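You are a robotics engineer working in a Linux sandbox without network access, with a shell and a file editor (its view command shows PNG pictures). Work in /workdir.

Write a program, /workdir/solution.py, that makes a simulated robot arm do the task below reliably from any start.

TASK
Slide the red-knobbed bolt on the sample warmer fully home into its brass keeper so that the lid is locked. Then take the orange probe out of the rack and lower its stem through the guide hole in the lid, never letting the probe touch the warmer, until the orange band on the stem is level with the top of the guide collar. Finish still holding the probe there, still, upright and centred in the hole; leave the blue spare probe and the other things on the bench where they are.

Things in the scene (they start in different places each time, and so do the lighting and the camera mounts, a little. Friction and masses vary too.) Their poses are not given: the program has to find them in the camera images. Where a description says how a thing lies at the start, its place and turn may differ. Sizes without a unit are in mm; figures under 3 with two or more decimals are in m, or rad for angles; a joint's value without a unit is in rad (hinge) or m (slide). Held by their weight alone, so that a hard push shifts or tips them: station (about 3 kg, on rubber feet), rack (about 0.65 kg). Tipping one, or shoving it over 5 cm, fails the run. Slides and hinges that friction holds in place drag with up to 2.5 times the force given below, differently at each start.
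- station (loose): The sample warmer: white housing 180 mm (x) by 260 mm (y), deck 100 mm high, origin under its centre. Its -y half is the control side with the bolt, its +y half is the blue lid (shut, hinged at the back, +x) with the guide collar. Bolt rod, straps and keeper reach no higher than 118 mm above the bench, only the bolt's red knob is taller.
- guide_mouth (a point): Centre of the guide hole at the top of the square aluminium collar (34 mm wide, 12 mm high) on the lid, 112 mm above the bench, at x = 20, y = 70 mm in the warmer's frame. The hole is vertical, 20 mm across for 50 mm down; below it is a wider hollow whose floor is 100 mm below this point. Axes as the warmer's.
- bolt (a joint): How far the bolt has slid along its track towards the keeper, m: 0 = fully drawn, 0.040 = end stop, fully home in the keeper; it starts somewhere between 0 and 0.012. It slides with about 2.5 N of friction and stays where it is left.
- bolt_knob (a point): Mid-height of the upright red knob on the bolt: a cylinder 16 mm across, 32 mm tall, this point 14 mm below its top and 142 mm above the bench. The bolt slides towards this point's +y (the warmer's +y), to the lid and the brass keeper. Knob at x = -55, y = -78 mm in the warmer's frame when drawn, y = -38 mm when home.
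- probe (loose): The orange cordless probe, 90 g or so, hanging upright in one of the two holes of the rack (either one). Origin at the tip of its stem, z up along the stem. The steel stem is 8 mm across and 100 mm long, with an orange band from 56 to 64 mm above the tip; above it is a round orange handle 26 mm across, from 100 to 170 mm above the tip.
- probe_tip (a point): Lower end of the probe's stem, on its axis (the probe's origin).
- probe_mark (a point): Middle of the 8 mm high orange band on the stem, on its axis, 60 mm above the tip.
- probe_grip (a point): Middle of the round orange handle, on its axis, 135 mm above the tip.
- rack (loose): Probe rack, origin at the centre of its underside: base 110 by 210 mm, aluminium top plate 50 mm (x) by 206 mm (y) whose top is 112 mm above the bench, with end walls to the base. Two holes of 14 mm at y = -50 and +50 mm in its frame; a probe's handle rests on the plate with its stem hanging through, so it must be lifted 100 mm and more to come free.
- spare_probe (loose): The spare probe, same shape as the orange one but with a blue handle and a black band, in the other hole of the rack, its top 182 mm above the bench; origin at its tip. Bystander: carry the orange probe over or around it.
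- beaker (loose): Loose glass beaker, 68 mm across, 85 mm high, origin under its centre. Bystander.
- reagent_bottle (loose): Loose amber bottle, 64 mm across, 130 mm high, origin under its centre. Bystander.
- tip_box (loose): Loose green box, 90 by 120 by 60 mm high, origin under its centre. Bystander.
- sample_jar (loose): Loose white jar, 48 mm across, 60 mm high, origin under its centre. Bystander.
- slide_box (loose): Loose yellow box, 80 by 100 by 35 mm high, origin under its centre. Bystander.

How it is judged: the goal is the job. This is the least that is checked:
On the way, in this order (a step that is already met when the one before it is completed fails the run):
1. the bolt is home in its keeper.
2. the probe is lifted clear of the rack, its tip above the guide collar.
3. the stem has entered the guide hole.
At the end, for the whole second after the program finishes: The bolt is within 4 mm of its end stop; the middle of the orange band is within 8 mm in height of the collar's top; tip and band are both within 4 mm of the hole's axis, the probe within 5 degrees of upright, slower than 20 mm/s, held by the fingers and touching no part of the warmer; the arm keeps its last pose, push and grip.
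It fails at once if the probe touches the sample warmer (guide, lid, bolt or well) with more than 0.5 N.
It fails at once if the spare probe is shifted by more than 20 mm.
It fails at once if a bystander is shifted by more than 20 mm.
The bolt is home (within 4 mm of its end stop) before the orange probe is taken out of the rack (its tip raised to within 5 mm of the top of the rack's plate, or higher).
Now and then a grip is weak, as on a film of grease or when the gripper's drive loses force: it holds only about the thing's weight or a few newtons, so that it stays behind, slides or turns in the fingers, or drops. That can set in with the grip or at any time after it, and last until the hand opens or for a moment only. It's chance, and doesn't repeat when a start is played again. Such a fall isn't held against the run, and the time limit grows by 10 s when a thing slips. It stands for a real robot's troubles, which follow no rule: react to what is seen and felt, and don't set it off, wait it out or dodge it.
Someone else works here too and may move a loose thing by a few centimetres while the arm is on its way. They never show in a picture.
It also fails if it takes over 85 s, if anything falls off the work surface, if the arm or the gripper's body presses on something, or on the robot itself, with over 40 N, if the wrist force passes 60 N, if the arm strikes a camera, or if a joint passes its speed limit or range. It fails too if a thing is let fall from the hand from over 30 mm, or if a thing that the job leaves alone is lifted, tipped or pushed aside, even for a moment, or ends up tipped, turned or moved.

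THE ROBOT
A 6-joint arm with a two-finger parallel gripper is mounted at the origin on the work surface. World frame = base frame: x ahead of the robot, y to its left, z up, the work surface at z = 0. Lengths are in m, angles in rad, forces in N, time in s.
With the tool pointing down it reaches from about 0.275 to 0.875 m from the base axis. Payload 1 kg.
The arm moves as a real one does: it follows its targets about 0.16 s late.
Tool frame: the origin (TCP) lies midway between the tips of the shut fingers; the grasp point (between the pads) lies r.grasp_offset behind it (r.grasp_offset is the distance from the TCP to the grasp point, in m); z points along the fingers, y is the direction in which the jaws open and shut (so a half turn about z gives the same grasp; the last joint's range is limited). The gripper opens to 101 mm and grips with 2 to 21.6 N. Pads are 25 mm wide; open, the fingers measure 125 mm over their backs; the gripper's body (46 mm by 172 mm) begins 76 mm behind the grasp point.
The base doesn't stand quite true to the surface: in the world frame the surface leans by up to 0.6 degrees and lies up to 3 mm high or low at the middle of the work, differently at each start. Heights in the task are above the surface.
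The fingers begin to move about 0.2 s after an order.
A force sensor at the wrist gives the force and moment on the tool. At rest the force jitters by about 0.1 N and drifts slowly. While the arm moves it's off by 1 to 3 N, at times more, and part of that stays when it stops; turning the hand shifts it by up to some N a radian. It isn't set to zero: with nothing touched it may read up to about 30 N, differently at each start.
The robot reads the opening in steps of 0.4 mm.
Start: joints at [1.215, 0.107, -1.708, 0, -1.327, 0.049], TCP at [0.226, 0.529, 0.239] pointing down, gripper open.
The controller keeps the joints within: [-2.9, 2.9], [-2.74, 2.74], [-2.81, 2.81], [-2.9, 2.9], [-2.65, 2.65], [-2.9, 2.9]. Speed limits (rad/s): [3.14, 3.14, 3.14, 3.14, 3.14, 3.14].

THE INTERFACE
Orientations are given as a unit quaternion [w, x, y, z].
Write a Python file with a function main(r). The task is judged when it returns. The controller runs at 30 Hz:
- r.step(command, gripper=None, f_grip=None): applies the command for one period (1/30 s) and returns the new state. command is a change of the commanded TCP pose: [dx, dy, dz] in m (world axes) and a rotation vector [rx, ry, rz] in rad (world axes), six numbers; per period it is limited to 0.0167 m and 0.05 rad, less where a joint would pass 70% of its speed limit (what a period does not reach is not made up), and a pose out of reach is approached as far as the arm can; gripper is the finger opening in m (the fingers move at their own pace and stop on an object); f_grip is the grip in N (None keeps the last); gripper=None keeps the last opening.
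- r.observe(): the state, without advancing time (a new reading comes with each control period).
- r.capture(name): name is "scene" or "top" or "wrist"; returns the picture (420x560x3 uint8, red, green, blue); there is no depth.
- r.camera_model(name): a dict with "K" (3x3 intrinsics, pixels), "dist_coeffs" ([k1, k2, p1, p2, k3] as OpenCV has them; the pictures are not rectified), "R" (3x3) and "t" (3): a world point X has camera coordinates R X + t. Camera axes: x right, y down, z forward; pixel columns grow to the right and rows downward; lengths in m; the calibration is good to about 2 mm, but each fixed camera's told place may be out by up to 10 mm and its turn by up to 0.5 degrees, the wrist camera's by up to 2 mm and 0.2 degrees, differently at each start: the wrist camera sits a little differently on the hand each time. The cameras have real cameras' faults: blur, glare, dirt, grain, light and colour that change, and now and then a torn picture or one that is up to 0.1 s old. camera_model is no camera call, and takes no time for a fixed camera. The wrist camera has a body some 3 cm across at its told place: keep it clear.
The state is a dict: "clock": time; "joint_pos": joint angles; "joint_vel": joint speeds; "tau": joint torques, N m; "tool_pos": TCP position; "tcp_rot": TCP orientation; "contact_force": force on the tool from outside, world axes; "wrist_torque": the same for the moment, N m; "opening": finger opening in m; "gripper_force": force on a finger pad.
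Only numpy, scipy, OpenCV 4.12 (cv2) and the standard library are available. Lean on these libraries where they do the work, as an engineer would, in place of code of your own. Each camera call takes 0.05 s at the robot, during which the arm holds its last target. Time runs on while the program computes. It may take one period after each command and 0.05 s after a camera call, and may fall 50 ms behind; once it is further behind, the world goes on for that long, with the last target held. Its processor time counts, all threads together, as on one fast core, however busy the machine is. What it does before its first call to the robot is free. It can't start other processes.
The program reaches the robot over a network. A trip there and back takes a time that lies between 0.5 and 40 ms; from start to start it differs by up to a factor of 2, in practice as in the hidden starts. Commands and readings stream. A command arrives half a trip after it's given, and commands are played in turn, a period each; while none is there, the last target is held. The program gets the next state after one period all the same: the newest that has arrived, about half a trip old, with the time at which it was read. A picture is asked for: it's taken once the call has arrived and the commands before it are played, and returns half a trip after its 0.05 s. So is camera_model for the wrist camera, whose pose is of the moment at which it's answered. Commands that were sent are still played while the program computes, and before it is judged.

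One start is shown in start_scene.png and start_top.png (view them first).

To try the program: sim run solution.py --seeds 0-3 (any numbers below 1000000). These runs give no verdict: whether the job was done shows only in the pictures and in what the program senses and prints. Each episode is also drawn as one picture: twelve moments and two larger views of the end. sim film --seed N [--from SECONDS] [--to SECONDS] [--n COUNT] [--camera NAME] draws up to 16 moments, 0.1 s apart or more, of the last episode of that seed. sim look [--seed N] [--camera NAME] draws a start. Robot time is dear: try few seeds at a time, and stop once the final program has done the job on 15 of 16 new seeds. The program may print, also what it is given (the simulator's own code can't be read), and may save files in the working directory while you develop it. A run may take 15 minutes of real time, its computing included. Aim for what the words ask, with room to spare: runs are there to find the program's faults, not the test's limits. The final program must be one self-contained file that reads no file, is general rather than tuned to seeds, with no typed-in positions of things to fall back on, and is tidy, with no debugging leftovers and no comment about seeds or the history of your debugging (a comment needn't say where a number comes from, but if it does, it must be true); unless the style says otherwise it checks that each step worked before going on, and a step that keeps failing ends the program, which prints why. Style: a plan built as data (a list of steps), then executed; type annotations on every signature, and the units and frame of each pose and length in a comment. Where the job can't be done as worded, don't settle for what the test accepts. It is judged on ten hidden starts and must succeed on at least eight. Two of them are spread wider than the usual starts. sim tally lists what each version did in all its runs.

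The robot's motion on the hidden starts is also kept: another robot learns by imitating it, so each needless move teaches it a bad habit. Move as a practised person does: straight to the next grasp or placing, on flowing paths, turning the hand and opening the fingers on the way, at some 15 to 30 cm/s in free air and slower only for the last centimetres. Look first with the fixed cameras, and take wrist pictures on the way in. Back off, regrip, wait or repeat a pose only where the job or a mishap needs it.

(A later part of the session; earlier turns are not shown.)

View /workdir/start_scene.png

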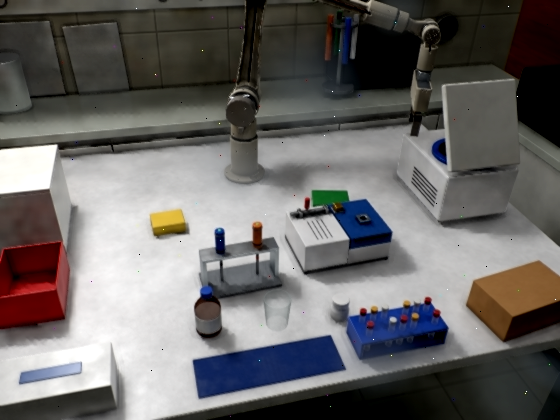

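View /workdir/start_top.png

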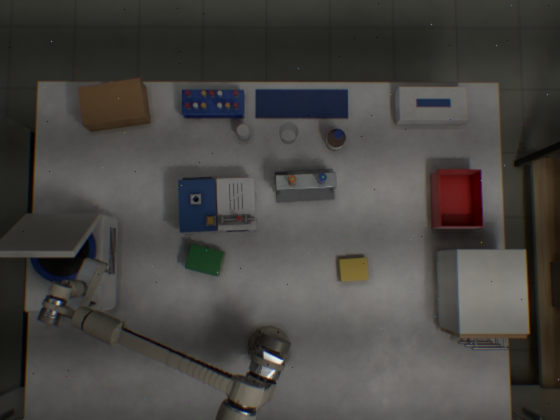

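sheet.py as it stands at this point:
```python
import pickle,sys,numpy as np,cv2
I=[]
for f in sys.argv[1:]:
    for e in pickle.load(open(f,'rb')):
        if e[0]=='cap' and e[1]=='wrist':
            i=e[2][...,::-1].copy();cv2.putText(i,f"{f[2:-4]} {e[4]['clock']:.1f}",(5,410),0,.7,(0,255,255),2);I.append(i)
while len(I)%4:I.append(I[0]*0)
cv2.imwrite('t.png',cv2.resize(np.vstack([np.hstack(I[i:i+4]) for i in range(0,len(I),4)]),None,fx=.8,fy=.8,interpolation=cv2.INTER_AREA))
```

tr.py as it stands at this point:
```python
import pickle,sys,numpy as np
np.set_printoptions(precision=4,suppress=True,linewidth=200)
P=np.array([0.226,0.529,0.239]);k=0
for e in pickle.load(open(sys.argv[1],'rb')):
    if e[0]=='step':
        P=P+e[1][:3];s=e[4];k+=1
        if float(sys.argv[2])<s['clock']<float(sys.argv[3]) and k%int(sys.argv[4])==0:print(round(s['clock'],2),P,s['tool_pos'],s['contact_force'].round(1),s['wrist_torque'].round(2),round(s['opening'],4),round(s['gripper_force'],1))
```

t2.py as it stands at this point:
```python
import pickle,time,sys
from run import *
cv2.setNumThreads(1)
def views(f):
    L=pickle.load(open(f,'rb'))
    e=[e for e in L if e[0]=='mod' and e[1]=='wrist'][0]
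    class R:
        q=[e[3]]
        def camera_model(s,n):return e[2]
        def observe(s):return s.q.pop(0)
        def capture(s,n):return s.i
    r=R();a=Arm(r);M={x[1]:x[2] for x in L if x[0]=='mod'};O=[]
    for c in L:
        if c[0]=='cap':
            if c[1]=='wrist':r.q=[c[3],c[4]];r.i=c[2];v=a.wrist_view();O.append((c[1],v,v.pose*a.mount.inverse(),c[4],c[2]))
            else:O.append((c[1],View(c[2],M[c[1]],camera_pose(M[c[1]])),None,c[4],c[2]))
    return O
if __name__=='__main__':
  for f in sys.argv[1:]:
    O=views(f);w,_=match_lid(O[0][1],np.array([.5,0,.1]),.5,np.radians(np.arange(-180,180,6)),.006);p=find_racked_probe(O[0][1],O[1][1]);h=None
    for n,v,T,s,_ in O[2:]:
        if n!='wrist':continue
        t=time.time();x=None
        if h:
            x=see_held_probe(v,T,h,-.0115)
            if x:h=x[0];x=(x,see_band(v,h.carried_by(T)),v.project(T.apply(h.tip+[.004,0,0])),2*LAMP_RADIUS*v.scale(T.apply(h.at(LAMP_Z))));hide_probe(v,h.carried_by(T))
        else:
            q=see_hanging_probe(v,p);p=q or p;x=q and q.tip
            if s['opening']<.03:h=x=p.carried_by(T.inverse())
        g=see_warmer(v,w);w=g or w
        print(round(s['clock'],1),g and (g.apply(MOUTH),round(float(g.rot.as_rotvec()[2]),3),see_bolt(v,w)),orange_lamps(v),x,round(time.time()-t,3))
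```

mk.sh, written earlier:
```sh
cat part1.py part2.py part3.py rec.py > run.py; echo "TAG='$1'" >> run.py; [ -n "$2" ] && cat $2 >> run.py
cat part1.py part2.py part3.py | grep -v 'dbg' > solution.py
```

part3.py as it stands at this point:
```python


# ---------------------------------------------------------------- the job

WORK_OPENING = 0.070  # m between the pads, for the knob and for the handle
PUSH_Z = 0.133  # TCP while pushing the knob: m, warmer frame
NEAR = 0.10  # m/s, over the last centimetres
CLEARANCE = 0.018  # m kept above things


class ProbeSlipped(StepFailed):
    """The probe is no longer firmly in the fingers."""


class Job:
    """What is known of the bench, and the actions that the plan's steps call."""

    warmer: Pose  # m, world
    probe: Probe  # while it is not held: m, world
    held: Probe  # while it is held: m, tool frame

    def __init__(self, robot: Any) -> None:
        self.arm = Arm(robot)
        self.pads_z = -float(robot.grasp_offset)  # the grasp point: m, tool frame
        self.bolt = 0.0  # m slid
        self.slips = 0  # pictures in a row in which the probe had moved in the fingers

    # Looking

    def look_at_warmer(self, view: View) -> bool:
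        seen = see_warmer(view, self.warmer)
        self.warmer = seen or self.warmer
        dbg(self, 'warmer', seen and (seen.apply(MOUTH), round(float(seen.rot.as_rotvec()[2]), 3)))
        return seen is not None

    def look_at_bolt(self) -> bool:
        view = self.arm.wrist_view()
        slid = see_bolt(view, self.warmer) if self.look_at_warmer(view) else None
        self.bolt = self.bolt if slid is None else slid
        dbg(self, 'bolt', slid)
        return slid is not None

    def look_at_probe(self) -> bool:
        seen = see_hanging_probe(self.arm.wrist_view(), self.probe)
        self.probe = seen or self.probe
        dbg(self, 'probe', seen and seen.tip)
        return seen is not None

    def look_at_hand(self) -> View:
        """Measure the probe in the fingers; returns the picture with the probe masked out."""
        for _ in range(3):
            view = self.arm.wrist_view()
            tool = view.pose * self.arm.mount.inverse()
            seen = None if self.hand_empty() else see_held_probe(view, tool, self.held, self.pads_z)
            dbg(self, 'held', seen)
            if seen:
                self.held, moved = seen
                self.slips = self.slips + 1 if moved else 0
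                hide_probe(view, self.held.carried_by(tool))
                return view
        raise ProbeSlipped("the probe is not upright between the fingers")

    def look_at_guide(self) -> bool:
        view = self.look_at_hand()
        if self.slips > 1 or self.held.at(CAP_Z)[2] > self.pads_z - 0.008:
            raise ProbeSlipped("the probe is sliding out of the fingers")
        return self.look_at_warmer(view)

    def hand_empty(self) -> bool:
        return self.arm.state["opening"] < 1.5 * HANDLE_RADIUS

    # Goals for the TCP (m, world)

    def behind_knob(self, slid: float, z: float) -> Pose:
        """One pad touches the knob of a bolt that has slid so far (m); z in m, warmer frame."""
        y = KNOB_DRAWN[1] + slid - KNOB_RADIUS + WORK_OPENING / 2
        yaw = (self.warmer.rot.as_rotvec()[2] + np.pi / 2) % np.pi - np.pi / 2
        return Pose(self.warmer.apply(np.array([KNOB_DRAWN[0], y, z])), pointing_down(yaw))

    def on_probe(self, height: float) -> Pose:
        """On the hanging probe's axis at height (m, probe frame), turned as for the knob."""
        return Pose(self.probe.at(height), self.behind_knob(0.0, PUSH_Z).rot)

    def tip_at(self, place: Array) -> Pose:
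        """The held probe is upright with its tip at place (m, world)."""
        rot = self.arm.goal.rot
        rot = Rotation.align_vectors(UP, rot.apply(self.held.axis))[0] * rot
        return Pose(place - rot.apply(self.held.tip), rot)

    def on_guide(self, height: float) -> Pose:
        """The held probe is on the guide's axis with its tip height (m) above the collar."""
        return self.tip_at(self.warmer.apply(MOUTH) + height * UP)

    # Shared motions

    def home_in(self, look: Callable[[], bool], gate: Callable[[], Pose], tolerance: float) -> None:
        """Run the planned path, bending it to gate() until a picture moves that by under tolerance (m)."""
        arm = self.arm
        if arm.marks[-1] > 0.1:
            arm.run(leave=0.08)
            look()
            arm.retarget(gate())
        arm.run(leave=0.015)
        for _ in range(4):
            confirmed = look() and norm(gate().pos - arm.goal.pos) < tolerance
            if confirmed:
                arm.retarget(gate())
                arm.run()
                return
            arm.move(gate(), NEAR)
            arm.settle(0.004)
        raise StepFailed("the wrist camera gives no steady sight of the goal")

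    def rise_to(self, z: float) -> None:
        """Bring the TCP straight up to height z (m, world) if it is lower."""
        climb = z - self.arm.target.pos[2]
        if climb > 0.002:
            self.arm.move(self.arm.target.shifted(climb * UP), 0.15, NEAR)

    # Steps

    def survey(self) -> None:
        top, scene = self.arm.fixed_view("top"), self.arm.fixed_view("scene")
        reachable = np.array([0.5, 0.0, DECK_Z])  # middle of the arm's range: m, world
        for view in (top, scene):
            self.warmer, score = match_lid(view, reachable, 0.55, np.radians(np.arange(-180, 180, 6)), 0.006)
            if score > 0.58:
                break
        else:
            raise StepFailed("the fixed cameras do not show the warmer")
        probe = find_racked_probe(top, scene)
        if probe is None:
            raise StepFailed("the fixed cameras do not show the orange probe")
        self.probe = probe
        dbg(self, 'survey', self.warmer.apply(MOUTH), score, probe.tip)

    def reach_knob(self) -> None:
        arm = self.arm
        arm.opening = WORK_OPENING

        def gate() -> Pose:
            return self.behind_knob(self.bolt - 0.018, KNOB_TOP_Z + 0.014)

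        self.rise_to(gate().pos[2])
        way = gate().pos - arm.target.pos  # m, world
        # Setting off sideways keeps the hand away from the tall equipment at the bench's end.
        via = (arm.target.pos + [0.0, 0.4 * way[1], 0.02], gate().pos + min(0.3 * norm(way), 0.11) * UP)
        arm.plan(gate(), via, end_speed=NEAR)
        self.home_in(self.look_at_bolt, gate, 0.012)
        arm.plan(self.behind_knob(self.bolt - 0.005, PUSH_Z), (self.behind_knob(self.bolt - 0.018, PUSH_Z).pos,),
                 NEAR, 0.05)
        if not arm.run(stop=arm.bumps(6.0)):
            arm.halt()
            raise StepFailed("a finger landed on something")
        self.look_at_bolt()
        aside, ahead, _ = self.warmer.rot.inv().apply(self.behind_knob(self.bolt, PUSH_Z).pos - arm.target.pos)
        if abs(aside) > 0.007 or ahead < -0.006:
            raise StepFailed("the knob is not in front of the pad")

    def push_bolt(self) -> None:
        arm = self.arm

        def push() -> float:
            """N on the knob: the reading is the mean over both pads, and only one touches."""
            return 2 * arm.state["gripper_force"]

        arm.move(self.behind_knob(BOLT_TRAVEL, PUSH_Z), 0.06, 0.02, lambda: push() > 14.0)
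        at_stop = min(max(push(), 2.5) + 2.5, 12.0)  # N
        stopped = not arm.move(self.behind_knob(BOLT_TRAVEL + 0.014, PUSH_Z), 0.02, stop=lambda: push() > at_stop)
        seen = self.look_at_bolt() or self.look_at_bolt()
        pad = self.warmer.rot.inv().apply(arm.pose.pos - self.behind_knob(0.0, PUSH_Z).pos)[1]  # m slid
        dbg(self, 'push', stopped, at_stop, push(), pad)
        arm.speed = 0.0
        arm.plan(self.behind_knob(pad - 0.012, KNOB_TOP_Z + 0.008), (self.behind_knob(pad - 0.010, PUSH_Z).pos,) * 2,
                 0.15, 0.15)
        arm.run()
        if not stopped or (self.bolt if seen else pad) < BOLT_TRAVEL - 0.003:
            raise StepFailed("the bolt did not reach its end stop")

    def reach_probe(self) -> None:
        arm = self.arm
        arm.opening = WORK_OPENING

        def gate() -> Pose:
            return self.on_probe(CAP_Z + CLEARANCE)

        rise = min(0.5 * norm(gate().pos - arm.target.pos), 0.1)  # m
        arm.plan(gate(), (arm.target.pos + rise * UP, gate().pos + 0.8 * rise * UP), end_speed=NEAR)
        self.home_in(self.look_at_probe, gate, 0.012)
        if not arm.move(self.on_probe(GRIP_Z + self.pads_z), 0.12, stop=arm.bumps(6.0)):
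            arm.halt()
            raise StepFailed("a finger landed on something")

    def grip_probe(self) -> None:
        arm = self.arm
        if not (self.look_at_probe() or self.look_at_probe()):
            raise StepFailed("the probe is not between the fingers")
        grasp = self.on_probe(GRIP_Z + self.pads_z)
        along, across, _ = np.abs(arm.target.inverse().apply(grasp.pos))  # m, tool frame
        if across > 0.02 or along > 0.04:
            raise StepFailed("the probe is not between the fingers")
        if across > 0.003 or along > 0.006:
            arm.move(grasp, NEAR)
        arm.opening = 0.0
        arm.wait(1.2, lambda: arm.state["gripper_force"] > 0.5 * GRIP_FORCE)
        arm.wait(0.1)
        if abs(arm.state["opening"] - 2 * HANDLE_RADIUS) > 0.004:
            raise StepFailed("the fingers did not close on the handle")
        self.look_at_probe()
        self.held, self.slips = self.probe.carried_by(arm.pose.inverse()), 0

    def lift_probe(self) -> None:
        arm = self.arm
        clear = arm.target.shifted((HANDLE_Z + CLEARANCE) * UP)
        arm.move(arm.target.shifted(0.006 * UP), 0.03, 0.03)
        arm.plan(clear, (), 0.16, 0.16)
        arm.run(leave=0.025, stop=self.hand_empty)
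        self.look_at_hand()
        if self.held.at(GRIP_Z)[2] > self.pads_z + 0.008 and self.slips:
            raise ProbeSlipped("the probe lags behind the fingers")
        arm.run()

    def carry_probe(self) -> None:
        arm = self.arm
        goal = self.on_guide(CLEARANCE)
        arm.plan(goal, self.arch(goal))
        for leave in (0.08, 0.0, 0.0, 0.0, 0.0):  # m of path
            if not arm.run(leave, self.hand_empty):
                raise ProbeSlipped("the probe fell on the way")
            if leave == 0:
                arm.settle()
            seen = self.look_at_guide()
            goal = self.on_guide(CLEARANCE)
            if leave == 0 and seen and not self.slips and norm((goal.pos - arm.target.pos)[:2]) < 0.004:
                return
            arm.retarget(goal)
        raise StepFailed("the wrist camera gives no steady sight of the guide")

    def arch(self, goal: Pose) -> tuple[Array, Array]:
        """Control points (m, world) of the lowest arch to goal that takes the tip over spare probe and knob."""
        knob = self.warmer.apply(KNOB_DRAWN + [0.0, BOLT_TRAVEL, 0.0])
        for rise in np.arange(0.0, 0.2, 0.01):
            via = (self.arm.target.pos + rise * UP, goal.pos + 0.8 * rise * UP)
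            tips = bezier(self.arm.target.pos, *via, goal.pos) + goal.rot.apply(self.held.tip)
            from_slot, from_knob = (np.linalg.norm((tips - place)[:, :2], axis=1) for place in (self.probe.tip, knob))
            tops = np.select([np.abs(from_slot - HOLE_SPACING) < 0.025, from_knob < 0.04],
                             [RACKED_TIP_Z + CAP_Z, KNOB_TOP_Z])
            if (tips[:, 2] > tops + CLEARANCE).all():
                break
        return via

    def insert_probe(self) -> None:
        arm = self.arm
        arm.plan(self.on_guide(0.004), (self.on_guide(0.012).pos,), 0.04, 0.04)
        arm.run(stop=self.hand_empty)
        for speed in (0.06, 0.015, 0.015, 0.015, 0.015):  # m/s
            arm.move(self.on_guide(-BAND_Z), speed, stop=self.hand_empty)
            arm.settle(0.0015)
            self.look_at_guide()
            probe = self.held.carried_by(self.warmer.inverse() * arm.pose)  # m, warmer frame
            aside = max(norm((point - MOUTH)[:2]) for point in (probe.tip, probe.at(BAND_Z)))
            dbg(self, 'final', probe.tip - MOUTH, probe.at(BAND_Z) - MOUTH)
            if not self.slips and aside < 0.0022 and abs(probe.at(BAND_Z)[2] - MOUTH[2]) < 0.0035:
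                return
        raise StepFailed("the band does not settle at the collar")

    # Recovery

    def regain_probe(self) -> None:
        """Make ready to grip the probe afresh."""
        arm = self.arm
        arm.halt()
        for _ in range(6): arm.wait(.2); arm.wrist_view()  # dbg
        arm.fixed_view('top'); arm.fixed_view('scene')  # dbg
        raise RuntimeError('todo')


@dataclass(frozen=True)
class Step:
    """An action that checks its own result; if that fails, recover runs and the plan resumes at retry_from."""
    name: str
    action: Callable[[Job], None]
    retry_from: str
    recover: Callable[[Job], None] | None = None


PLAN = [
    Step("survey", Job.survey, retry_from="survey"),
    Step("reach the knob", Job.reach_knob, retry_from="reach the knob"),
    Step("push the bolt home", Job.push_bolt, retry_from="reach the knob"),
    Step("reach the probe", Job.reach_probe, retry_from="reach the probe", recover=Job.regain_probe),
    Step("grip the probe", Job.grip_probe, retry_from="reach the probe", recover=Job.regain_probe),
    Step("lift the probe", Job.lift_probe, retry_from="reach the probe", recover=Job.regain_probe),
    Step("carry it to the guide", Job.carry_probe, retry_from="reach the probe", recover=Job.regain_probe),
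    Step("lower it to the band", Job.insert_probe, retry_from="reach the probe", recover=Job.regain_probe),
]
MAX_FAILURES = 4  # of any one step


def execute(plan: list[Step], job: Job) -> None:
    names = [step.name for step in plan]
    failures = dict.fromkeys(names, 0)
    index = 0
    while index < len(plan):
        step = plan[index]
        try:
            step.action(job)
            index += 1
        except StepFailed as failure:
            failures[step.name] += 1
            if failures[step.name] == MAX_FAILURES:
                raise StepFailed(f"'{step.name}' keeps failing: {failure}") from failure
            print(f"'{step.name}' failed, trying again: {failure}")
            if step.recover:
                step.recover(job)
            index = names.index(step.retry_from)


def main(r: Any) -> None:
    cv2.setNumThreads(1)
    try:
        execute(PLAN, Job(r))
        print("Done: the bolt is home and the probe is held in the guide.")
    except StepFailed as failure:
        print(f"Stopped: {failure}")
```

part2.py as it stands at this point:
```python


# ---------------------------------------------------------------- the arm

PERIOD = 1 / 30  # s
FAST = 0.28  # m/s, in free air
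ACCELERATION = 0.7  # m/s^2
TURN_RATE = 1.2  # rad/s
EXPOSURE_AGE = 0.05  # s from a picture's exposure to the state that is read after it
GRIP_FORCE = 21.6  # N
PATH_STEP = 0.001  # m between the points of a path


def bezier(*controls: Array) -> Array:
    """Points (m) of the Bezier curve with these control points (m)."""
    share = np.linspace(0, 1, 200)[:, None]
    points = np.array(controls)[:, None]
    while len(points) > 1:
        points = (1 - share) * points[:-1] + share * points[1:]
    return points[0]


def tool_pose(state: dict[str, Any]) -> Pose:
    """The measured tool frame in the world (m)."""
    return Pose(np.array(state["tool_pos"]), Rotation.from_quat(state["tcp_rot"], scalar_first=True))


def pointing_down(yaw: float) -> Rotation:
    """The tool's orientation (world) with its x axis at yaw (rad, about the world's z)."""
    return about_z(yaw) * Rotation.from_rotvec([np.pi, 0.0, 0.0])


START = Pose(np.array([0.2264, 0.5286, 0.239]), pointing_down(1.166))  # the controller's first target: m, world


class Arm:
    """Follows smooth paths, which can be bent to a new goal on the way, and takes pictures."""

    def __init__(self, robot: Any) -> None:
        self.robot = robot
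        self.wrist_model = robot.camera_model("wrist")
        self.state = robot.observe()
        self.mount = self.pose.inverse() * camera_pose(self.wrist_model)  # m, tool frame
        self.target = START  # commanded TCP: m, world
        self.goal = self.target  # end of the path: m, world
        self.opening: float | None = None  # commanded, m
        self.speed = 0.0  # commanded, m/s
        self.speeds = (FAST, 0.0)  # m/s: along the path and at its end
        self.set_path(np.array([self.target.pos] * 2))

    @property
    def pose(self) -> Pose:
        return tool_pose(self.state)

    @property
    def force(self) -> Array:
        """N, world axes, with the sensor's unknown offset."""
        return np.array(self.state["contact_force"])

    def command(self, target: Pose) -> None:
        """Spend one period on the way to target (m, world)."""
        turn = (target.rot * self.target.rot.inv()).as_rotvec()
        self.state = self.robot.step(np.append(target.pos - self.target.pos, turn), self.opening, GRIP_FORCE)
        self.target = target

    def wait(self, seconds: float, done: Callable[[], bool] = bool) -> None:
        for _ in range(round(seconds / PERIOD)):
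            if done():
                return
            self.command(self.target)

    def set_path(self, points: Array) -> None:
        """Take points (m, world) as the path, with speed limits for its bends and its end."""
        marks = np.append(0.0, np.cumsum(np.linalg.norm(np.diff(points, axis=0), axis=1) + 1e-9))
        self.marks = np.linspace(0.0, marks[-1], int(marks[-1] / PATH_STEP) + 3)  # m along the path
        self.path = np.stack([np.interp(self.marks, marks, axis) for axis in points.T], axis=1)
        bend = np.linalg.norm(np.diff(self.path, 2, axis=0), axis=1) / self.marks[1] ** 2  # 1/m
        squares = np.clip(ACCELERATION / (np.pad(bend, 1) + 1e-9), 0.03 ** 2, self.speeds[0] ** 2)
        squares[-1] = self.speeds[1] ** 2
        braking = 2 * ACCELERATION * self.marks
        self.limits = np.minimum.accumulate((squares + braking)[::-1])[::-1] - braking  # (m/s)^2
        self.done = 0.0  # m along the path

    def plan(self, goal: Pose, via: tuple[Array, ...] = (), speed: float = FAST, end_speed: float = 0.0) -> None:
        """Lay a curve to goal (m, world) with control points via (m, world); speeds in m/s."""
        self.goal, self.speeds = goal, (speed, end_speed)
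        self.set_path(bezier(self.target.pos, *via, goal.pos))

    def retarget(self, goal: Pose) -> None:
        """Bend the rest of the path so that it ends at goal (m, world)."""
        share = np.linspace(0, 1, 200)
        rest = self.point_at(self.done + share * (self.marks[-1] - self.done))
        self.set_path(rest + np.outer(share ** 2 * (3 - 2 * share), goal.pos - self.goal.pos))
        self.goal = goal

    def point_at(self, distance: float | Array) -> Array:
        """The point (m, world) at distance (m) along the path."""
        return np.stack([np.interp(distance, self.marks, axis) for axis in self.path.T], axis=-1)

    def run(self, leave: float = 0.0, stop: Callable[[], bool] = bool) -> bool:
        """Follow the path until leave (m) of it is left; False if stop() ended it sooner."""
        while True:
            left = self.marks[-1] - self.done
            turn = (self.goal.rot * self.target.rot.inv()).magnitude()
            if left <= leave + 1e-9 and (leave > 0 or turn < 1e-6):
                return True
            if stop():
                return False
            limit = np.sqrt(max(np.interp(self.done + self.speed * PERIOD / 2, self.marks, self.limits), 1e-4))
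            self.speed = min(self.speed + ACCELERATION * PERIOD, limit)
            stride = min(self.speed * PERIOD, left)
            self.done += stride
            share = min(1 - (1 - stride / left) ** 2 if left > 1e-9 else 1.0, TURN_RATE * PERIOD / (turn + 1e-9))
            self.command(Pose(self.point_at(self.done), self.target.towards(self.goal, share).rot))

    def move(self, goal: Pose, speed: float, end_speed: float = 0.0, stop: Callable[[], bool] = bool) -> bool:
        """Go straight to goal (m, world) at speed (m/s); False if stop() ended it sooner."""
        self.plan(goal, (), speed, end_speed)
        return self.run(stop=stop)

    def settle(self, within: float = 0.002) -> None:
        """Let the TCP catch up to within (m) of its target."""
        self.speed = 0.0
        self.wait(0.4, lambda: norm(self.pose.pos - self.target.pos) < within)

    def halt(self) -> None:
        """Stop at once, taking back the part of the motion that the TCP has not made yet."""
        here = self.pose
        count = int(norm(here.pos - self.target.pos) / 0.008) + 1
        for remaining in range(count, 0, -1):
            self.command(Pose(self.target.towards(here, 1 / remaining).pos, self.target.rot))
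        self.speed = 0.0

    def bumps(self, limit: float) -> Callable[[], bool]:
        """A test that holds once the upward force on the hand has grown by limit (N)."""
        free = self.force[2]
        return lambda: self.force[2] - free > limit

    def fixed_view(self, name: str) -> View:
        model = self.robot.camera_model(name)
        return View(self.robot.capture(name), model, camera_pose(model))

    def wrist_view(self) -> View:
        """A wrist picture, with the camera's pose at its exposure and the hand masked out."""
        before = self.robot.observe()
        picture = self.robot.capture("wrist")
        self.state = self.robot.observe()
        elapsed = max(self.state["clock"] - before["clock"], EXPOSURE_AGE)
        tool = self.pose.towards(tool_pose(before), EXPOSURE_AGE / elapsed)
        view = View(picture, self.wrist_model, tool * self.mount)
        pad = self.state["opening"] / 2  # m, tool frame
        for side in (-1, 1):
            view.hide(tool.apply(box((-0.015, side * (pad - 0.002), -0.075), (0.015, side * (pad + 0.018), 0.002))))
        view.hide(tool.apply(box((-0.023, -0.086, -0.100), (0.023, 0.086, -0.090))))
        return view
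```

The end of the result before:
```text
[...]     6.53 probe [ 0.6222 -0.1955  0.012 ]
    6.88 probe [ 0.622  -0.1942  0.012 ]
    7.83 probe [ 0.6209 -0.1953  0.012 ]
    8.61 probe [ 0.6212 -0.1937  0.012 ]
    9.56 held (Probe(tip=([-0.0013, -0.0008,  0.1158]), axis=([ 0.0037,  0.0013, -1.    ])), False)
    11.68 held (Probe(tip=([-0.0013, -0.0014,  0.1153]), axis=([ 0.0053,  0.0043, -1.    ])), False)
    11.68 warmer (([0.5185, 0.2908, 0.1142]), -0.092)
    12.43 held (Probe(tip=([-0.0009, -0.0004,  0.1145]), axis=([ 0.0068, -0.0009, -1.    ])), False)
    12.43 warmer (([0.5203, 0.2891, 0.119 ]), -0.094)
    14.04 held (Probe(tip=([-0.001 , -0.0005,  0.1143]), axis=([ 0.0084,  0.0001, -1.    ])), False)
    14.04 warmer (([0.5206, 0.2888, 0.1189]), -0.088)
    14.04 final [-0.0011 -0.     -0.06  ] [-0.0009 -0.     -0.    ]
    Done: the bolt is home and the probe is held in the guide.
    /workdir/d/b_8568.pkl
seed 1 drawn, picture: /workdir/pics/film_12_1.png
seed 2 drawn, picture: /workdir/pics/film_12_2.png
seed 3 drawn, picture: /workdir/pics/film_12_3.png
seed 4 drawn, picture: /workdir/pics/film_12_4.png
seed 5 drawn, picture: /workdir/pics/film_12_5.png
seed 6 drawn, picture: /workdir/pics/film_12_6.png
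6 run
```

```bash
cd /workdir; python3 - <<'E'
s=open('part3.py').read()
s=s.replace("arm.run(leave=0.08)\n            look()","arm.run(leave=0.06)\n            look()")
s=s.replace('''        if across > 0.003 or along > 0.006:
            arm.move(grasp, NEAR)
        arm.opening = 0.0
''','''        arm.plan(grasp, (), NEAR)
        arm.run(leave=0.004)
        arm.opening = 0.0
        arm.run()
''')
open('part3.py','w').write(s)
E
sed -i 's/^EXPOSURE_AGE = 0.05 /EXPOSURE_AGE = 0.055 /' part2.py; sh mk.sh c; sim run run.py --seeds 7-16 | sed 's/array//g' > c.log; grep -E "^seed.*(ran|fail|stop)|peaks|final|failed|Done|Stopped|Error|pkl|None" c.log
```

```text
seed 7: ran (14.79 s, 0.17 s of it while the program computed)
  peaks (forces smoothed over 0.04 s; joint_speed as a share of its limit): {'wrist_N': 10.77, 'joint_speed': 0.26}
    13.40 final [-0.0013 -0.0005 -0.0604] [-0.0012 -0.0004 -0.0004]
    Done: the bolt is home and the probe is held in the guide.
    /workdir/d/c_8431.pkl
seed 8: ran (18.31 s, 0.19 s of it while the program computed)
  peaks (forces smoothed over 0.04 s; joint_speed as a share of its limit): {'wrist_N': 10.03, 'joint_speed': 0.19}; upsets: ['station was moved 16 mm at 3.1 s']
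    2.47 warmer None
    2.47 bolt None
    8.22 probe None
    16.92 final [-0.0009  0.0002 -0.0604] [-0.0008  0.0001 -0.0004]
    Done: the bolt is home and the probe is held in the guide.
    /workdir/d/c_5463.pkl
seed 9: ran (16.52 s, 0.18 s of it while the program computed)
  peaks (forces smoothed over 0.04 s; joint_speed as a share of its limit): {'wrist_N': 9.74, 'joint_speed': 0.2}; upsets: ['station was moved 22 mm at 3.3 s']
    'reach the knob' failed, trying again: the knob is not in front of the pad
    7.63 probe None
    15.12 final [-0.0003 -0.     -0.0601] [-0.0002  0.     -0.0001]
    Done: the bolt is home and the probe is held in the guide.
    /workdir/d/c_5514.pkl
seed 10: ran (15.7 s, 0.18 s of it while the program computed)
  peaks (forces smoothed over 0.04 s; joint_speed as a share of its limit): {'wrist_N': 11.18, 'joint_speed': 0.26}
    14.31 final [-0.0005 -0.0004 -0.0581] [-0.0004 -0.0004  0.0019]
    Done: the bolt is home and the probe is held in the guide.
    /workdir/d/c_5102.pkl
seed 11: ran (15.79 s, 0.21 s of it while the program computed)
  peaks (forces smoothed over 0.04 s; joint_speed as a share of its limit): {'wrist_N': 12.9, 'joint_speed': 0.28}
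    14.41 final [-0.0013 -0.0004 -0.0618] [-0.0013 -0.0003 -0.0018]
    Done: the bolt is home and the probe is held in the guide.
    /workdir/d/c_2448.pkl
seed 12: ran (15.33 s, 0.18 s of it while the program computed)
  peaks (forces smoothed over 0.04 s; joint_speed as a share of its limit): {'wrist_N': 11.52, 'joint_speed': 0.26}
    13.94 final [-0.     -0.0003 -0.0596] [-0.     -0.0003  0.0004]
    Done: the bolt is home and the probe is held in the guide.
    /workdir/d/c_8831.pkl
seed 13: ran (14.84 s, 0.17 s of it while the program computed)
  peaks (forces smoothed over 0.04 s; joint_speed as a share of its limit): {'wrist_N': 9.51, 'joint_speed': 0.26}; upsets: ['station was moved 32 mm at 1.9 s']
    13.46 final [-0.0004 -0.0006 -0.0586] [-0.0003 -0.0006  0.0014]
    Done: the bolt is home and the probe is held in the guide.
    /workdir/d/c_8063.pkl
seed 14: ran (14.81 s, 0.16 s of it while the program computed)
  peaks (forces smoothed over 0.04 s; joint_speed as a share of its limit): {'wrist_N': 10.39, 'joint_speed': 0.19}
    13.44 final [-0.0005  0.0004 -0.0586] [-0.0003  0.0003  0.0014]
    Done: the bolt is home and the probe is held in the guide.
    /workdir/d/c_0526.pkl
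seed 15: ran (15.34 s, 0.15 s of it while the program computed)
  peaks (forces smoothed over 0.04 s; joint_speed as a share of its limit): {'wrist_N': 14.69, 'joint_speed': 0.29}
    1.66 warmer None
    1.66 bolt None
    13.97 final [-0.0004 -0.001  -0.0581] [-0.0004 -0.0008  0.0019]
    Done: the bolt is home and the probe is held in the guide.
    /workdir/d/c_5897.pkl
seed 16: ran (15.73 s, 0.15 s of it while the program computed)
  peaks (forces smoothed over 0.04 s; joint_speed as a share of its limit): {'wrist_N': 10.66, 'joint_speed': 0.21}; upsets: ['station was moved 20 mm at 2.3 s']
    2.51 warmer None
    2.51 bolt None
    14.38 final [-0.0009 -0.     -0.0599] [-0.0008 -0.      0.0001]
    Done: the bolt is home and the probe is held in the guide.
    /workdir/d/c_8174.pkl
```

```bash
cd /workdir; sed -n '/^seed 8: /,/^seed 10: /p' c.log | cut -c1-120; grep -c True c.log; grep 'held.*True' c.log; grep push c.log; python3 sheet.py d/c_5463.pkl; cat > gf.py <<'E'
import pickle,sys,numpy as np
for f in sys.argv[1:]:
    S=[e[4] for e in pickle.load(open(f,'rb')) if e[0]=='step' and e[4]['opening']<.027][3:]
    print(f,np.percentile([s['gripper_force'] for s in S],[0,50]).round(1),min(s['opening'] for s in S))
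E
python3 gf.py d/[bc]_*
```

View /workdir/t.png

```text
seed 8: ran (18.31 s, 0.19 s of it while the program computed)
  peaks (forces smoothed over 0.04 s; joint_speed as a share of its limit): {'wrist_N': 10.03, 'joint_speed': 0.19}; ups
  printed:
    0.02 survey [0.6087 0.2601 0.112 ] 0.8425 [ 0.4456 -0.3519  0.012 ]
    2.47 warmer None
    2.47 bolt None
    2.78 warmer (([0.6066, 0.2681, 0.111 ]), 0.196)
    2.78 bolt 0.0065
    3.23 warmer (([0.6163, 0.2803, 0.113 ]), 0.198)
    3.23 bolt 0.0072
    3.71 warmer (([0.6156, 0.2802, 0.1127]), 0.198)
    3.71 bolt 0.007
    4.35 warmer (([0.6162, 0.2801, 0.1136]), 0.201)
    4.35 bolt 0.0075
    5.60 warmer (([0.6161, 0.2796, 0.1137]), 0.195)
    5.60 bolt 0.0405
    5.60 push True 8.5404 10.1028 0.0388
    8.22 probe None
    8.53 probe [ 0.4426 -0.3404  0.012 ]
    9.57 probe [ 0.4416 -0.3413  0.012 ]
    10.35 probe [ 0.4416 -0.3394  0.012 ]
    11.29 held (Probe(tip=([ 0.0001, -0.0019,  0.1161]), axis=([ 0.0006, -0.0005, -1.    ])), False)
    14.01 held (Probe(tip=([ 0.0002, -0.0015,  0.1161]), axis=([ 0.0008, -0.0025, -1.    ])), False)
    14.01 warmer (([0.6147, 0.2838, 0.1113]), 0.195)
    14.79 held (Probe(tip=([ 0.0025, -0.0013,  0.1219]), axis=([-0.014 , -0.0038, -0.9999])), True)
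    14.79 warmer (([0.6153, 0.2826, 0.115 ]), 0.191)
    15.24 held (Probe(tip=([ 0.0026, -0.0014,  0.1218]), axis=([-0.014 , -0.0038, -0.9999])), False)
    15.24 warmer (([0.6151, 0.2825, 0.1152]), 0.196)
    16.92 held (Probe(tip=([ 0.0028, -0.0015,  0.1216]), axis=([-0.014 , -0.0028, -0.9999])), False)
    16.92 warmer (([0.6155, 0.2822, 0.1152]), 0.193)
    16.92 final [-0.0009  0.0002 -0.0604] [-0.0008  0.0001 -0.0004]
    Done: the bolt is home and the probe is held in the guide.
    /workdir/d/c_5463.pkl
seed 9: ran (16.52 s, 0.18 s of it while the program computed)
  peaks (forces smoothed over 0.04 s; joint_speed as a share of its limit): {'wrist_N': 9.74, 'joint_speed': 0.2}; upset
  printed:
    0.03 survey [0.6207 0.1701 0.112 ] 0.8537 [ 0.4724 -0.1506  0.012 ]
    2.77 warmer (([0.6082, 0.1678, 0.1103]), 0.198)
    2.77 bolt 0.0071
    3.09 warmer (([0.6086, 0.1669, 0.1108]), 0.191)
    3.09 bolt 0.0075
    3.79 warmer (([0.5908, 0.1551, 0.1125]), 0.19)
    3.79 bolt 0.0094
    'reach the knob' failed, trying again: the knob is not in front of the pad
    4.45 warmer (([0.5911, 0.1553, 0.1116]), 0.192)
    4.45 bolt 0.009
    5.17 warmer (([0.5909, 0.1546, 0.1126]), 0.19)
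    5.17 bolt 0.008
    6.17 warmer (([0.5908, 0.1548, 0.1115]), 0.189)
    6.17 bolt 0.04
    6.17 push True 6.2806 8.4477 0.0391
    7.63 probe None
    7.97 probe [ 0.4593 -0.1507  0.012 ]
    8.43 probe [ 0.4597 -0.1512  0.012 ]
    9.32 probe [ 0.4585 -0.1518  0.012 ]
    10.12 probe [ 0.459  -0.1515  0.012 ]
    11.07 held (Probe(tip=([-0.0001, -0.0006,  0.1161]), axis=([ 0.0025,  0.0012, -1.    ])), False)
    12.64 held (Probe(tip=([-0.0009, -0.0007,  0.1191]), axis=([ 0.0093,  0.0012, -1.    ])), True)
    12.64 warmer (([0.59  , 0.158 , 0.1107]), 0.193)
    13.40 held (Probe(tip=([-0.0007, -0.0008,  0.1188]), axis=([ 0.0093,  0.0023, -1.    ])), False)
    13.40 warmer (([0.5899, 0.1563, 0.1114]), 0.183)
    15.12 held (Probe(tip=([-0.0004, -0.0006,  0.1184]), axis=([ 0.0087,  0.0013, -1.    ])), False)
    15.12 warmer (([0.5903, 0.156 , 0.1116]), 0.184)
    15.12 final [-0.0003 -0.     -0.0601] [-0.0002  0.     -0.0001]
    Done: the bolt is home and the probe is held in the guide.
    /workdir/d/c_5514.pkl
seed 10: ran (15.7 s, 0.18 s of it while the program computed)
12
    14.79 held (Probe(tip=([ 0.0025, -0.0013,  0.1219]), axis=([-0.014 , -0.0038, -0.9999])), True)
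    12.64 held (Probe(tip=([-0.0009, -0.0007,  0.1191]), axis=([ 0.0093,  0.0012, -1.    ])), True)
    4.14 push True 6.2762 8.5479 0.0372
    5.60 push True 8.5404 10.1028 0.0388
    6.17 push True 6.2806 8.4477 0.0391
    4.49 push True 8.1067 10.1703 0.0367
    4.41 push True 9.216 10.9827 0.0405
    4.22 push True 8.3765 10.2025 0.0398
    4.27 push True 6.4555 8.5588 0.0392
    4.40 push True 7.1087 9.1678 0.0401
    3.88 push True 8.6514 10.706 0.0371
    5.38 push True 8.4574 9.7014 0.0393
d/b_0971.pkl [21.6 21.6] 0.0256
d/b_4205.pkl [21.6 21.6] 0.0256
d/b_4860.pkl [21.6 21.6] 0.0256
d/b_7284.pkl [21.6 21.6] 0.0256
d/b_8117.pkl [21.6 21.6] 0.0256
d/b_8568.pkl [21.6 21.6] 0.0256
d/c_0526.pkl [21.6 21.6] 0.0256
d/c_2448.pkl [21.6 21.6] 0.0256
d/c_5102.pkl [21.6 21.6] 0.0256
d/c_5463.pkl [10.4 21.6] 0.0256
d/c_5514.pkl [ 6.6 21.6] 0.0256
d/c_5897.pkl [21.6 21.6] 0.0256
d/c_8063.pkl [21.6 21.6] 0.0256
d/c_8174.pkl [21.6 21.6] 0.0256
d/c_8431.pkl [21.6 21.6] 0.0256
d/c_8831.pkl [21.6 21.6] 0.0256
```

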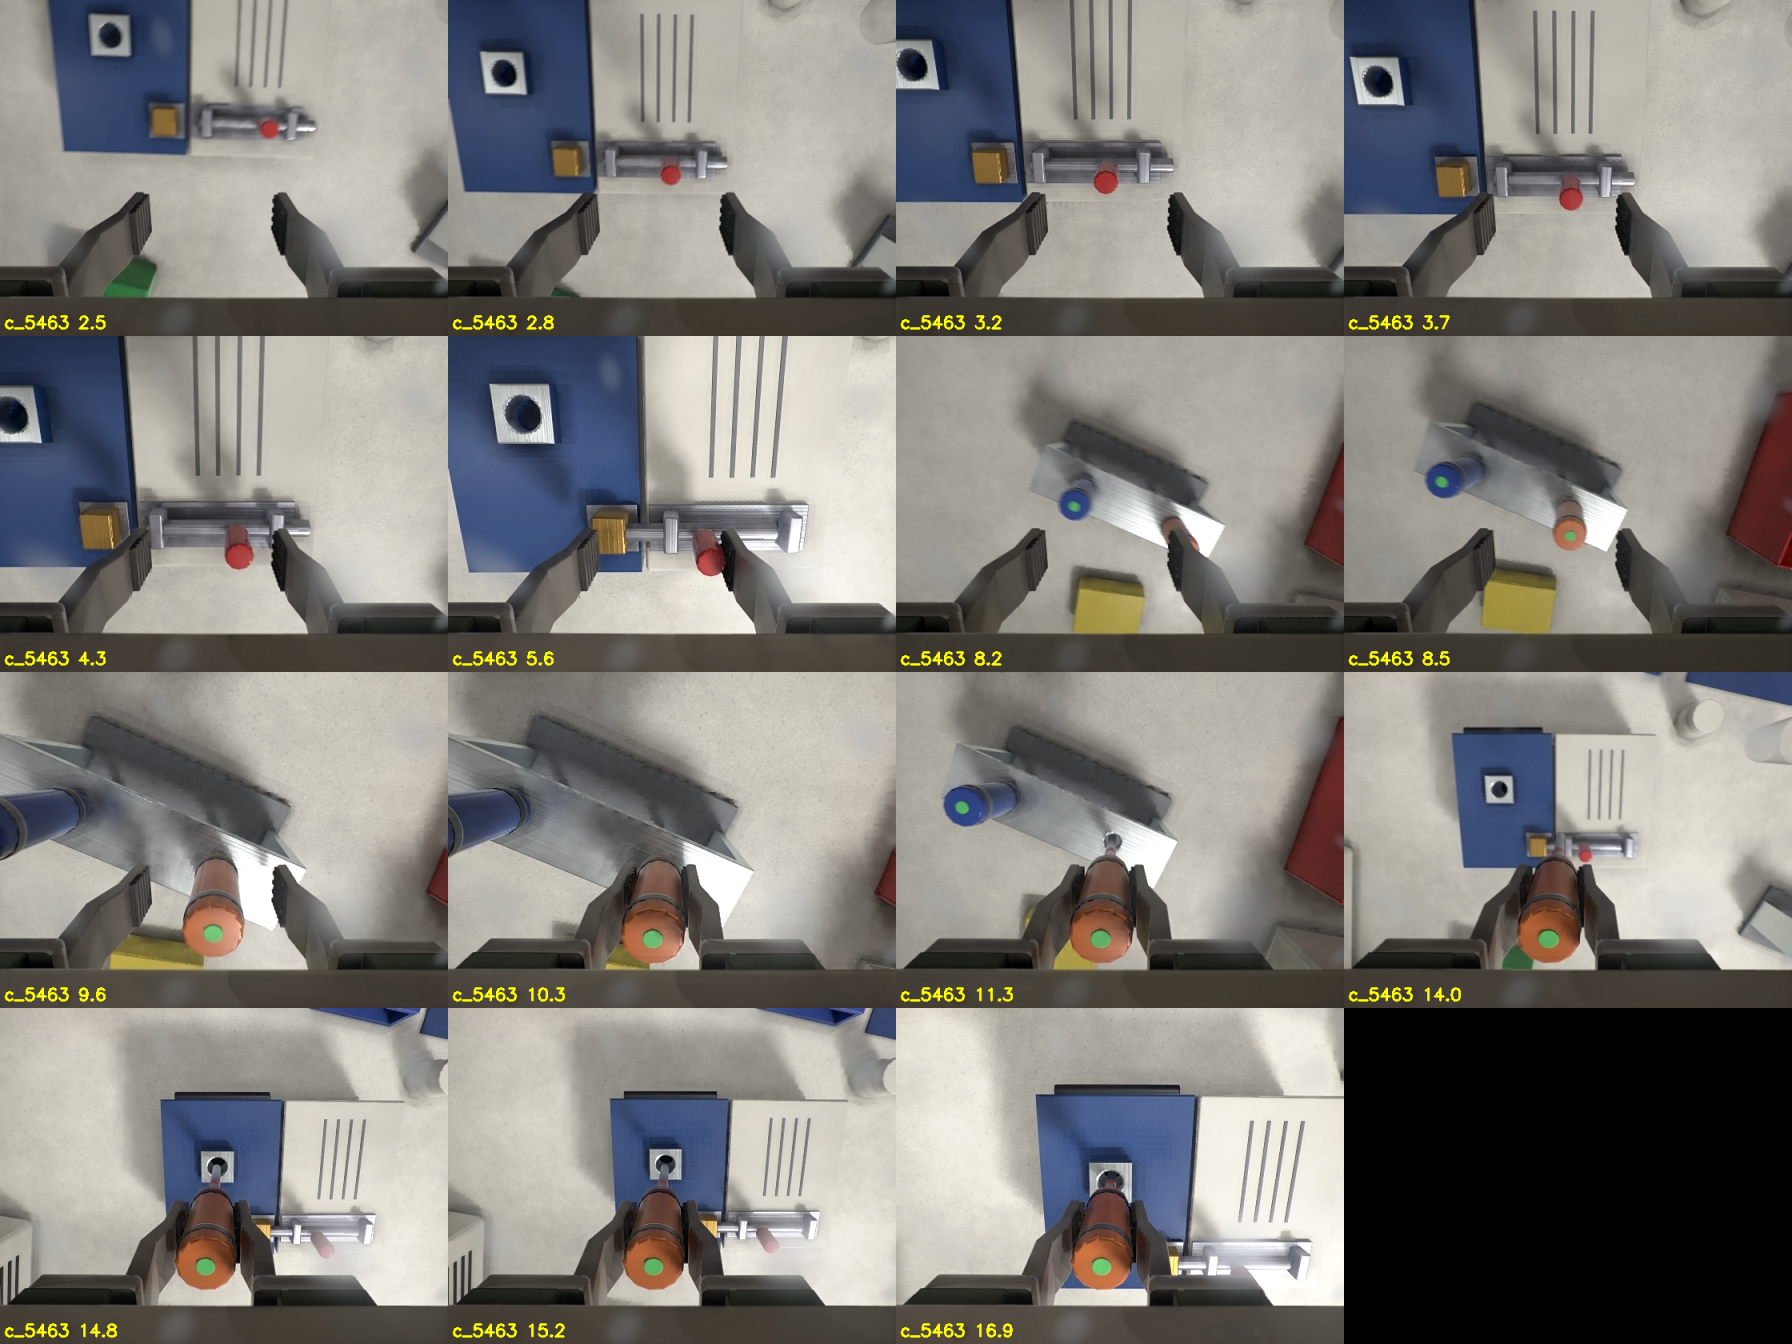

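```bash
cd /workdir; python3 tr.py d/c_5463.pkl 13.9 14.9 1; echo; python3 tr.py d/c_5514.pkl 11 12.7 1 | awk '{print}' | grep -B3 -A3 -v '21.6$'; echo;  python3 tr.py d/c_5463.pkl 5.1 6.3 2; python3 t2.py d/c_5463.pkl | cut -c1-110 | head -3
```

```text
13.93 [0.6025 0.2307 0.3006] [0.591  0.189  0.3162] [-1.2  4.2 14.7] [ 0.11  0.27 -0.05] 0.0256 21.6
14.04 [0.6046 0.2383 0.2966] [0.5985 0.2171 0.3052] [-1.6  5.6 13.8] [ 0.25  0.21 -0.03] 0.0256 10.9
14.07 [0.6063 0.2452 0.2925] [0.5993 0.2227 0.3022] [-2.3  5.7 13.8] [ 0.3   0.2  -0.04] 0.0256 10.4
14.11 [0.6077 0.2513 0.2886] [0.5994 0.226  0.2996] [-2.5  5.1 12.8] [ 0.21  0.28 -0.05] 0.0256 21.6
14.14 [0.6089 0.2565 0.2849] [0.6001 0.2283 0.2981] [-3.8  1.8 13.5] [-0.01  0.44 -0.04] 0.0256 21.6
14.18 [0.6101 0.262  0.2805] [0.6029 0.232  0.2971] [-2.3  1.8 14.8] [-0.05  0.31 -0.04] 0.0256 21.6
14.21 [0.6112 0.2669 0.276 ] [0.6061 0.2374 0.2959] [-0.1  2.7 15.9] [ 0.01  0.16 -0.05] 0.0256 21.6
14.24 [0.6121 0.2713 0.2713] [0.608  0.2436 0.2938] [ 0.5  3.1 15.5] [ 0.12  0.17 -0.04] 0.0256 21.6
14.28 [0.6129 0.2748 0.2668] [0.6087 0.2496 0.2905] [-1.6  4.  14.9] [ 0.14  0.28 -0.04] 0.0256 21.6
14.31 [0.6134 0.2776 0.2624] [0.6093 0.2552 0.2862] [-1.2  4.  15.1] [ 0.15  0.33 -0.05] 0.0256 21.6
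14.34 [0.6139 0.2797 0.258 ] [0.6104 0.2602 0.2812] [-1.2  3.8 15.5] [ 0.17  0.28 -0.06] 0.0256 21.6
14.38 [0.6142 0.2811 0.2542] [0.6115 0.2646 0.2758] [-0.7  5.  14.6] [ 0.16  0.21 -0.05] 0.0256 21.6
14.41 [0.6143 0.2818 0.251 ] [0.612  0.2683 0.2705] [-0.6  4.  13.7] [ 0.14  0.24 -0.04] 0.0256 21.6
14.44 [0.6144 0.2822 0.2485] [0.6122 0.2716 0.2654] [-0.9  3.5 13.6] [ 0.13  0.27 -0.04] 0.0256 21.6
14.47 [0.6144 0.2823 0.2468] [0.6126 0.2746 0.2609] [-1.3  4.4 13.5] [ 0.14  0.3  -0.05] 0.0256 21.6
14.51 [0.6144 0.2823 0.2459] [0.6134 0.2772 0.2572] [-1.3  4.1 13.3] [ 0.18  0.26 -0.03] 0.0256 21.6
14.54 [0.6144 0.2823 0.2455] [0.6141 0.2788 0.2542] [-1.5  4.8 14. ] [ 0.18  0.24 -0.04] 0.0256 21.6
14.57 [0.6144 0.2824 0.2454] [0.6142 0.2798 0.2517] [-1.9  4.5 13.8] [ 0.14  0.27 -0.05] 0.0256 21.6
14.61 [0.6144 0.2824 0.2454] [0.6144 0.2803 0.2497] [-1.4  3.7 13.8] [ 0.11  0.27 -0.05] 0.0256 21.6
14.64 [0.6144 0.2824 0.2454] [0.6146 0.2806 0.2481] [-1.7  2.9 13.8] [ 0.11  0.27 -0.05] 0.0256 21.6
14.68 [0.6144 0.2824 0.2454] [0.6149 0.2809 0.2471] [-1.4  3.2 13.7] [ 0.12  0.25 -0.05] 0.0256 21.6
14.71 [0.6144 0.2824 0.2454] [0.6149 0.2811 0.2464] [-1.4  3.3 13.9] [ 0.11  0.27 -0.04] 0.0256 21.6
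14.82 [0.6144 0.2822 0.2461] [0.6155 0.2815 0.2465] [-1.5  3.5 14.2] [ 0.1   0.27 -0.04] 0.0256 21.6
14.86 [0.6144 0.282  0.2477] [0.6156 0.2815 0.2466] [-1.5  3.2 14.2] [ 0.1   0.27 -0.03] 0.0256 21.6
14.89 [0.6145 0.2817 0.25  ] [0.6156 0.2815 0.2465] [-1.6  3.2 14. ] [ 0.09  0.27 -0.04] 0.0256 21.6

11.57 [ 0.4713 -0.1209  0.3008] [ 0.4625 -0.1442  0.275 ] [-11.4  -9.4 -14.3] [-0.14 -0.26  0.24] 0.0256 21.6
11.61 [ 0.4737 -0.1153  0.3044] [ 0.4637 -0.1412  0.2798] [-12.2  -9.7 -15. ] [-0.14 -0.27  0.24] 0.0256 21.6
11.64 [ 0.4765 -0.1089  0.3079] [ 0.4653 -0.1378  0.2844] [-12.5  -8.6 -16.2] [-0.14 -0.27  0.24] 0.0256 21.6
11.68 [ 0.4796 -0.1017  0.3113] [ 0.467  -0.1338  0.2889] [-12.5  -8.6 -16.2] [-0.14 -0.27  0.24] 0.0256 12.2
11.71 [ 0.4826 -0.0948  0.3141] [ 0.469  -0.1292  0.2931] [-11.9  -8.3 -16.1] [-0.13 -0.28  0.24] 0.0256 7.5
11.74 [ 0.4859 -0.0871  0.3168] [ 0.4711 -0.1242  0.2972] [-10.6  -7.7 -15.5] [-0.15 -0.29  0.23] 0.0256 6.6
11.78 [ 0.4895 -0.0788  0.3192] [ 0.4734 -0.1187  0.3012] [-11.5  -8.1 -15.4] [-0.14 -0.27  0.24] 0.0256 21.6
11.81 [ 0.4931 -0.0705  0.3213] [ 0.4759 -0.1127  0.305 ] [-11.3  -7.5 -14.9] [-0.13 -0.26  0.22] 0.0256 21.6
11.84 [ 0.4967 -0.0621  0.323 ] [ 0.4789 -0.1063  0.3086] [-11.4  -8.2 -14.4] [-0.14 -0.28  0.24] 0.0256 21.6

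5.15 [0.5579 0.1888 0.1346] [0.5593 0.1787 0.1335] [-0.3 -2.9 15.5] [-0.94  0.08 -0.05] 0.07 2.9
5.22 [0.5577 0.1901 0.1346] [0.559  0.1805 0.1334] [-0.2 -2.5 15.6] [-0.94  0.08 -0.06] 0.07 2.9
5.28 [0.5574 0.1914 0.1346] [0.5586 0.1821 0.1334] [-0.5 -2.  15.2] [-0.95  0.09 -0.05] 0.07 2.9
5.35 [0.5571 0.1927 0.1346] [0.5584 0.1835 0.1335] [-0.8 -2.6 15.4] [-0.94  0.09 -0.06] 0.07 2.9
5.42 [0.5569 0.194  0.1346] [0.5581 0.1843 0.1334] [-0.3 -3.9 15.5] [-1.18 -0.01 -0.05] 0.07 3.6
5.48 [0.5566 0.1953 0.1346] [0.5582 0.1843 0.1333] [-0.  -4.9 15.7] [-1.31 -0.03 -0.05] 0.07 3.9
5.63 [0.5566 0.1952 0.1346] [0.5581 0.1846 0.1332] [ 0.6 -6.8 15.8] [-1.69 -0.13 -0.06] 0.07 5.0
5.7 [0.5572 0.1914 0.1346] [0.5576 0.186  0.1332] [ 0.  -5.4 15.2] [-1.48 -0.03 -0.06] 0.07 4.4
5.77 [0.5584 0.1845 0.135 ] [0.5574 0.1869 0.1333] [-0.4 -4.3 15.5] [-1.28  0.03 -0.07] 0.07 3.9
5.83 [0.5593 0.179  0.1369] [0.5575 0.1869 0.1335] [-0.9 -1.5 16. ] [-0.82  0.21 -0.08] 0.07 2.5
5.9 [0.5599 0.176  0.1411] [0.5576 0.1868 0.1338] [-2.3  2.9 15.4] [ 0.03  0.36 -0.06] 0.07 0.2
5.97 [0.5601 0.1744 0.1489] [0.5587 0.1843 0.1351] [-1.3  3.1 14.9] [ 0.15  0.26 -0.04] 0.07 0.0
6.03 [0.5603 0.1735 0.1589] [0.5588 0.1791 0.1383] [-1.2  2.1 15. ] [ 0.05  0.26 -0.04] 0.07 0.0
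6.1 [0.5604 0.173  0.1657] [0.5584 0.1765 0.1434] [-2.1  2.8 15.1] [ 0.1   0.27 -0.04] 0.07 0.0
6.17 [0.5602 0.172  0.1733] [0.559  0.1751 0.1519] [-1.3  3.5 15.1] [ 0.08  0.3  -0.04] 0.07 0.0
6.23 [0.5594 0.1684 0.1815] [0.5611 0.1742 0.1616] [-1.6  3.8 16.2] [ 0.09  0.23 -0.05] 0.07 0.0
2.5 None [] None 0.022
2.8 (array([0.6066, 0.2681, 0.111 ]), 0.196, 0.006530785501612221) [] None 0.022
3.2 (array([0.6163, 0.2803, 0.113 ]), 0.198, 0.007169739806058034) [] None 0.023
```

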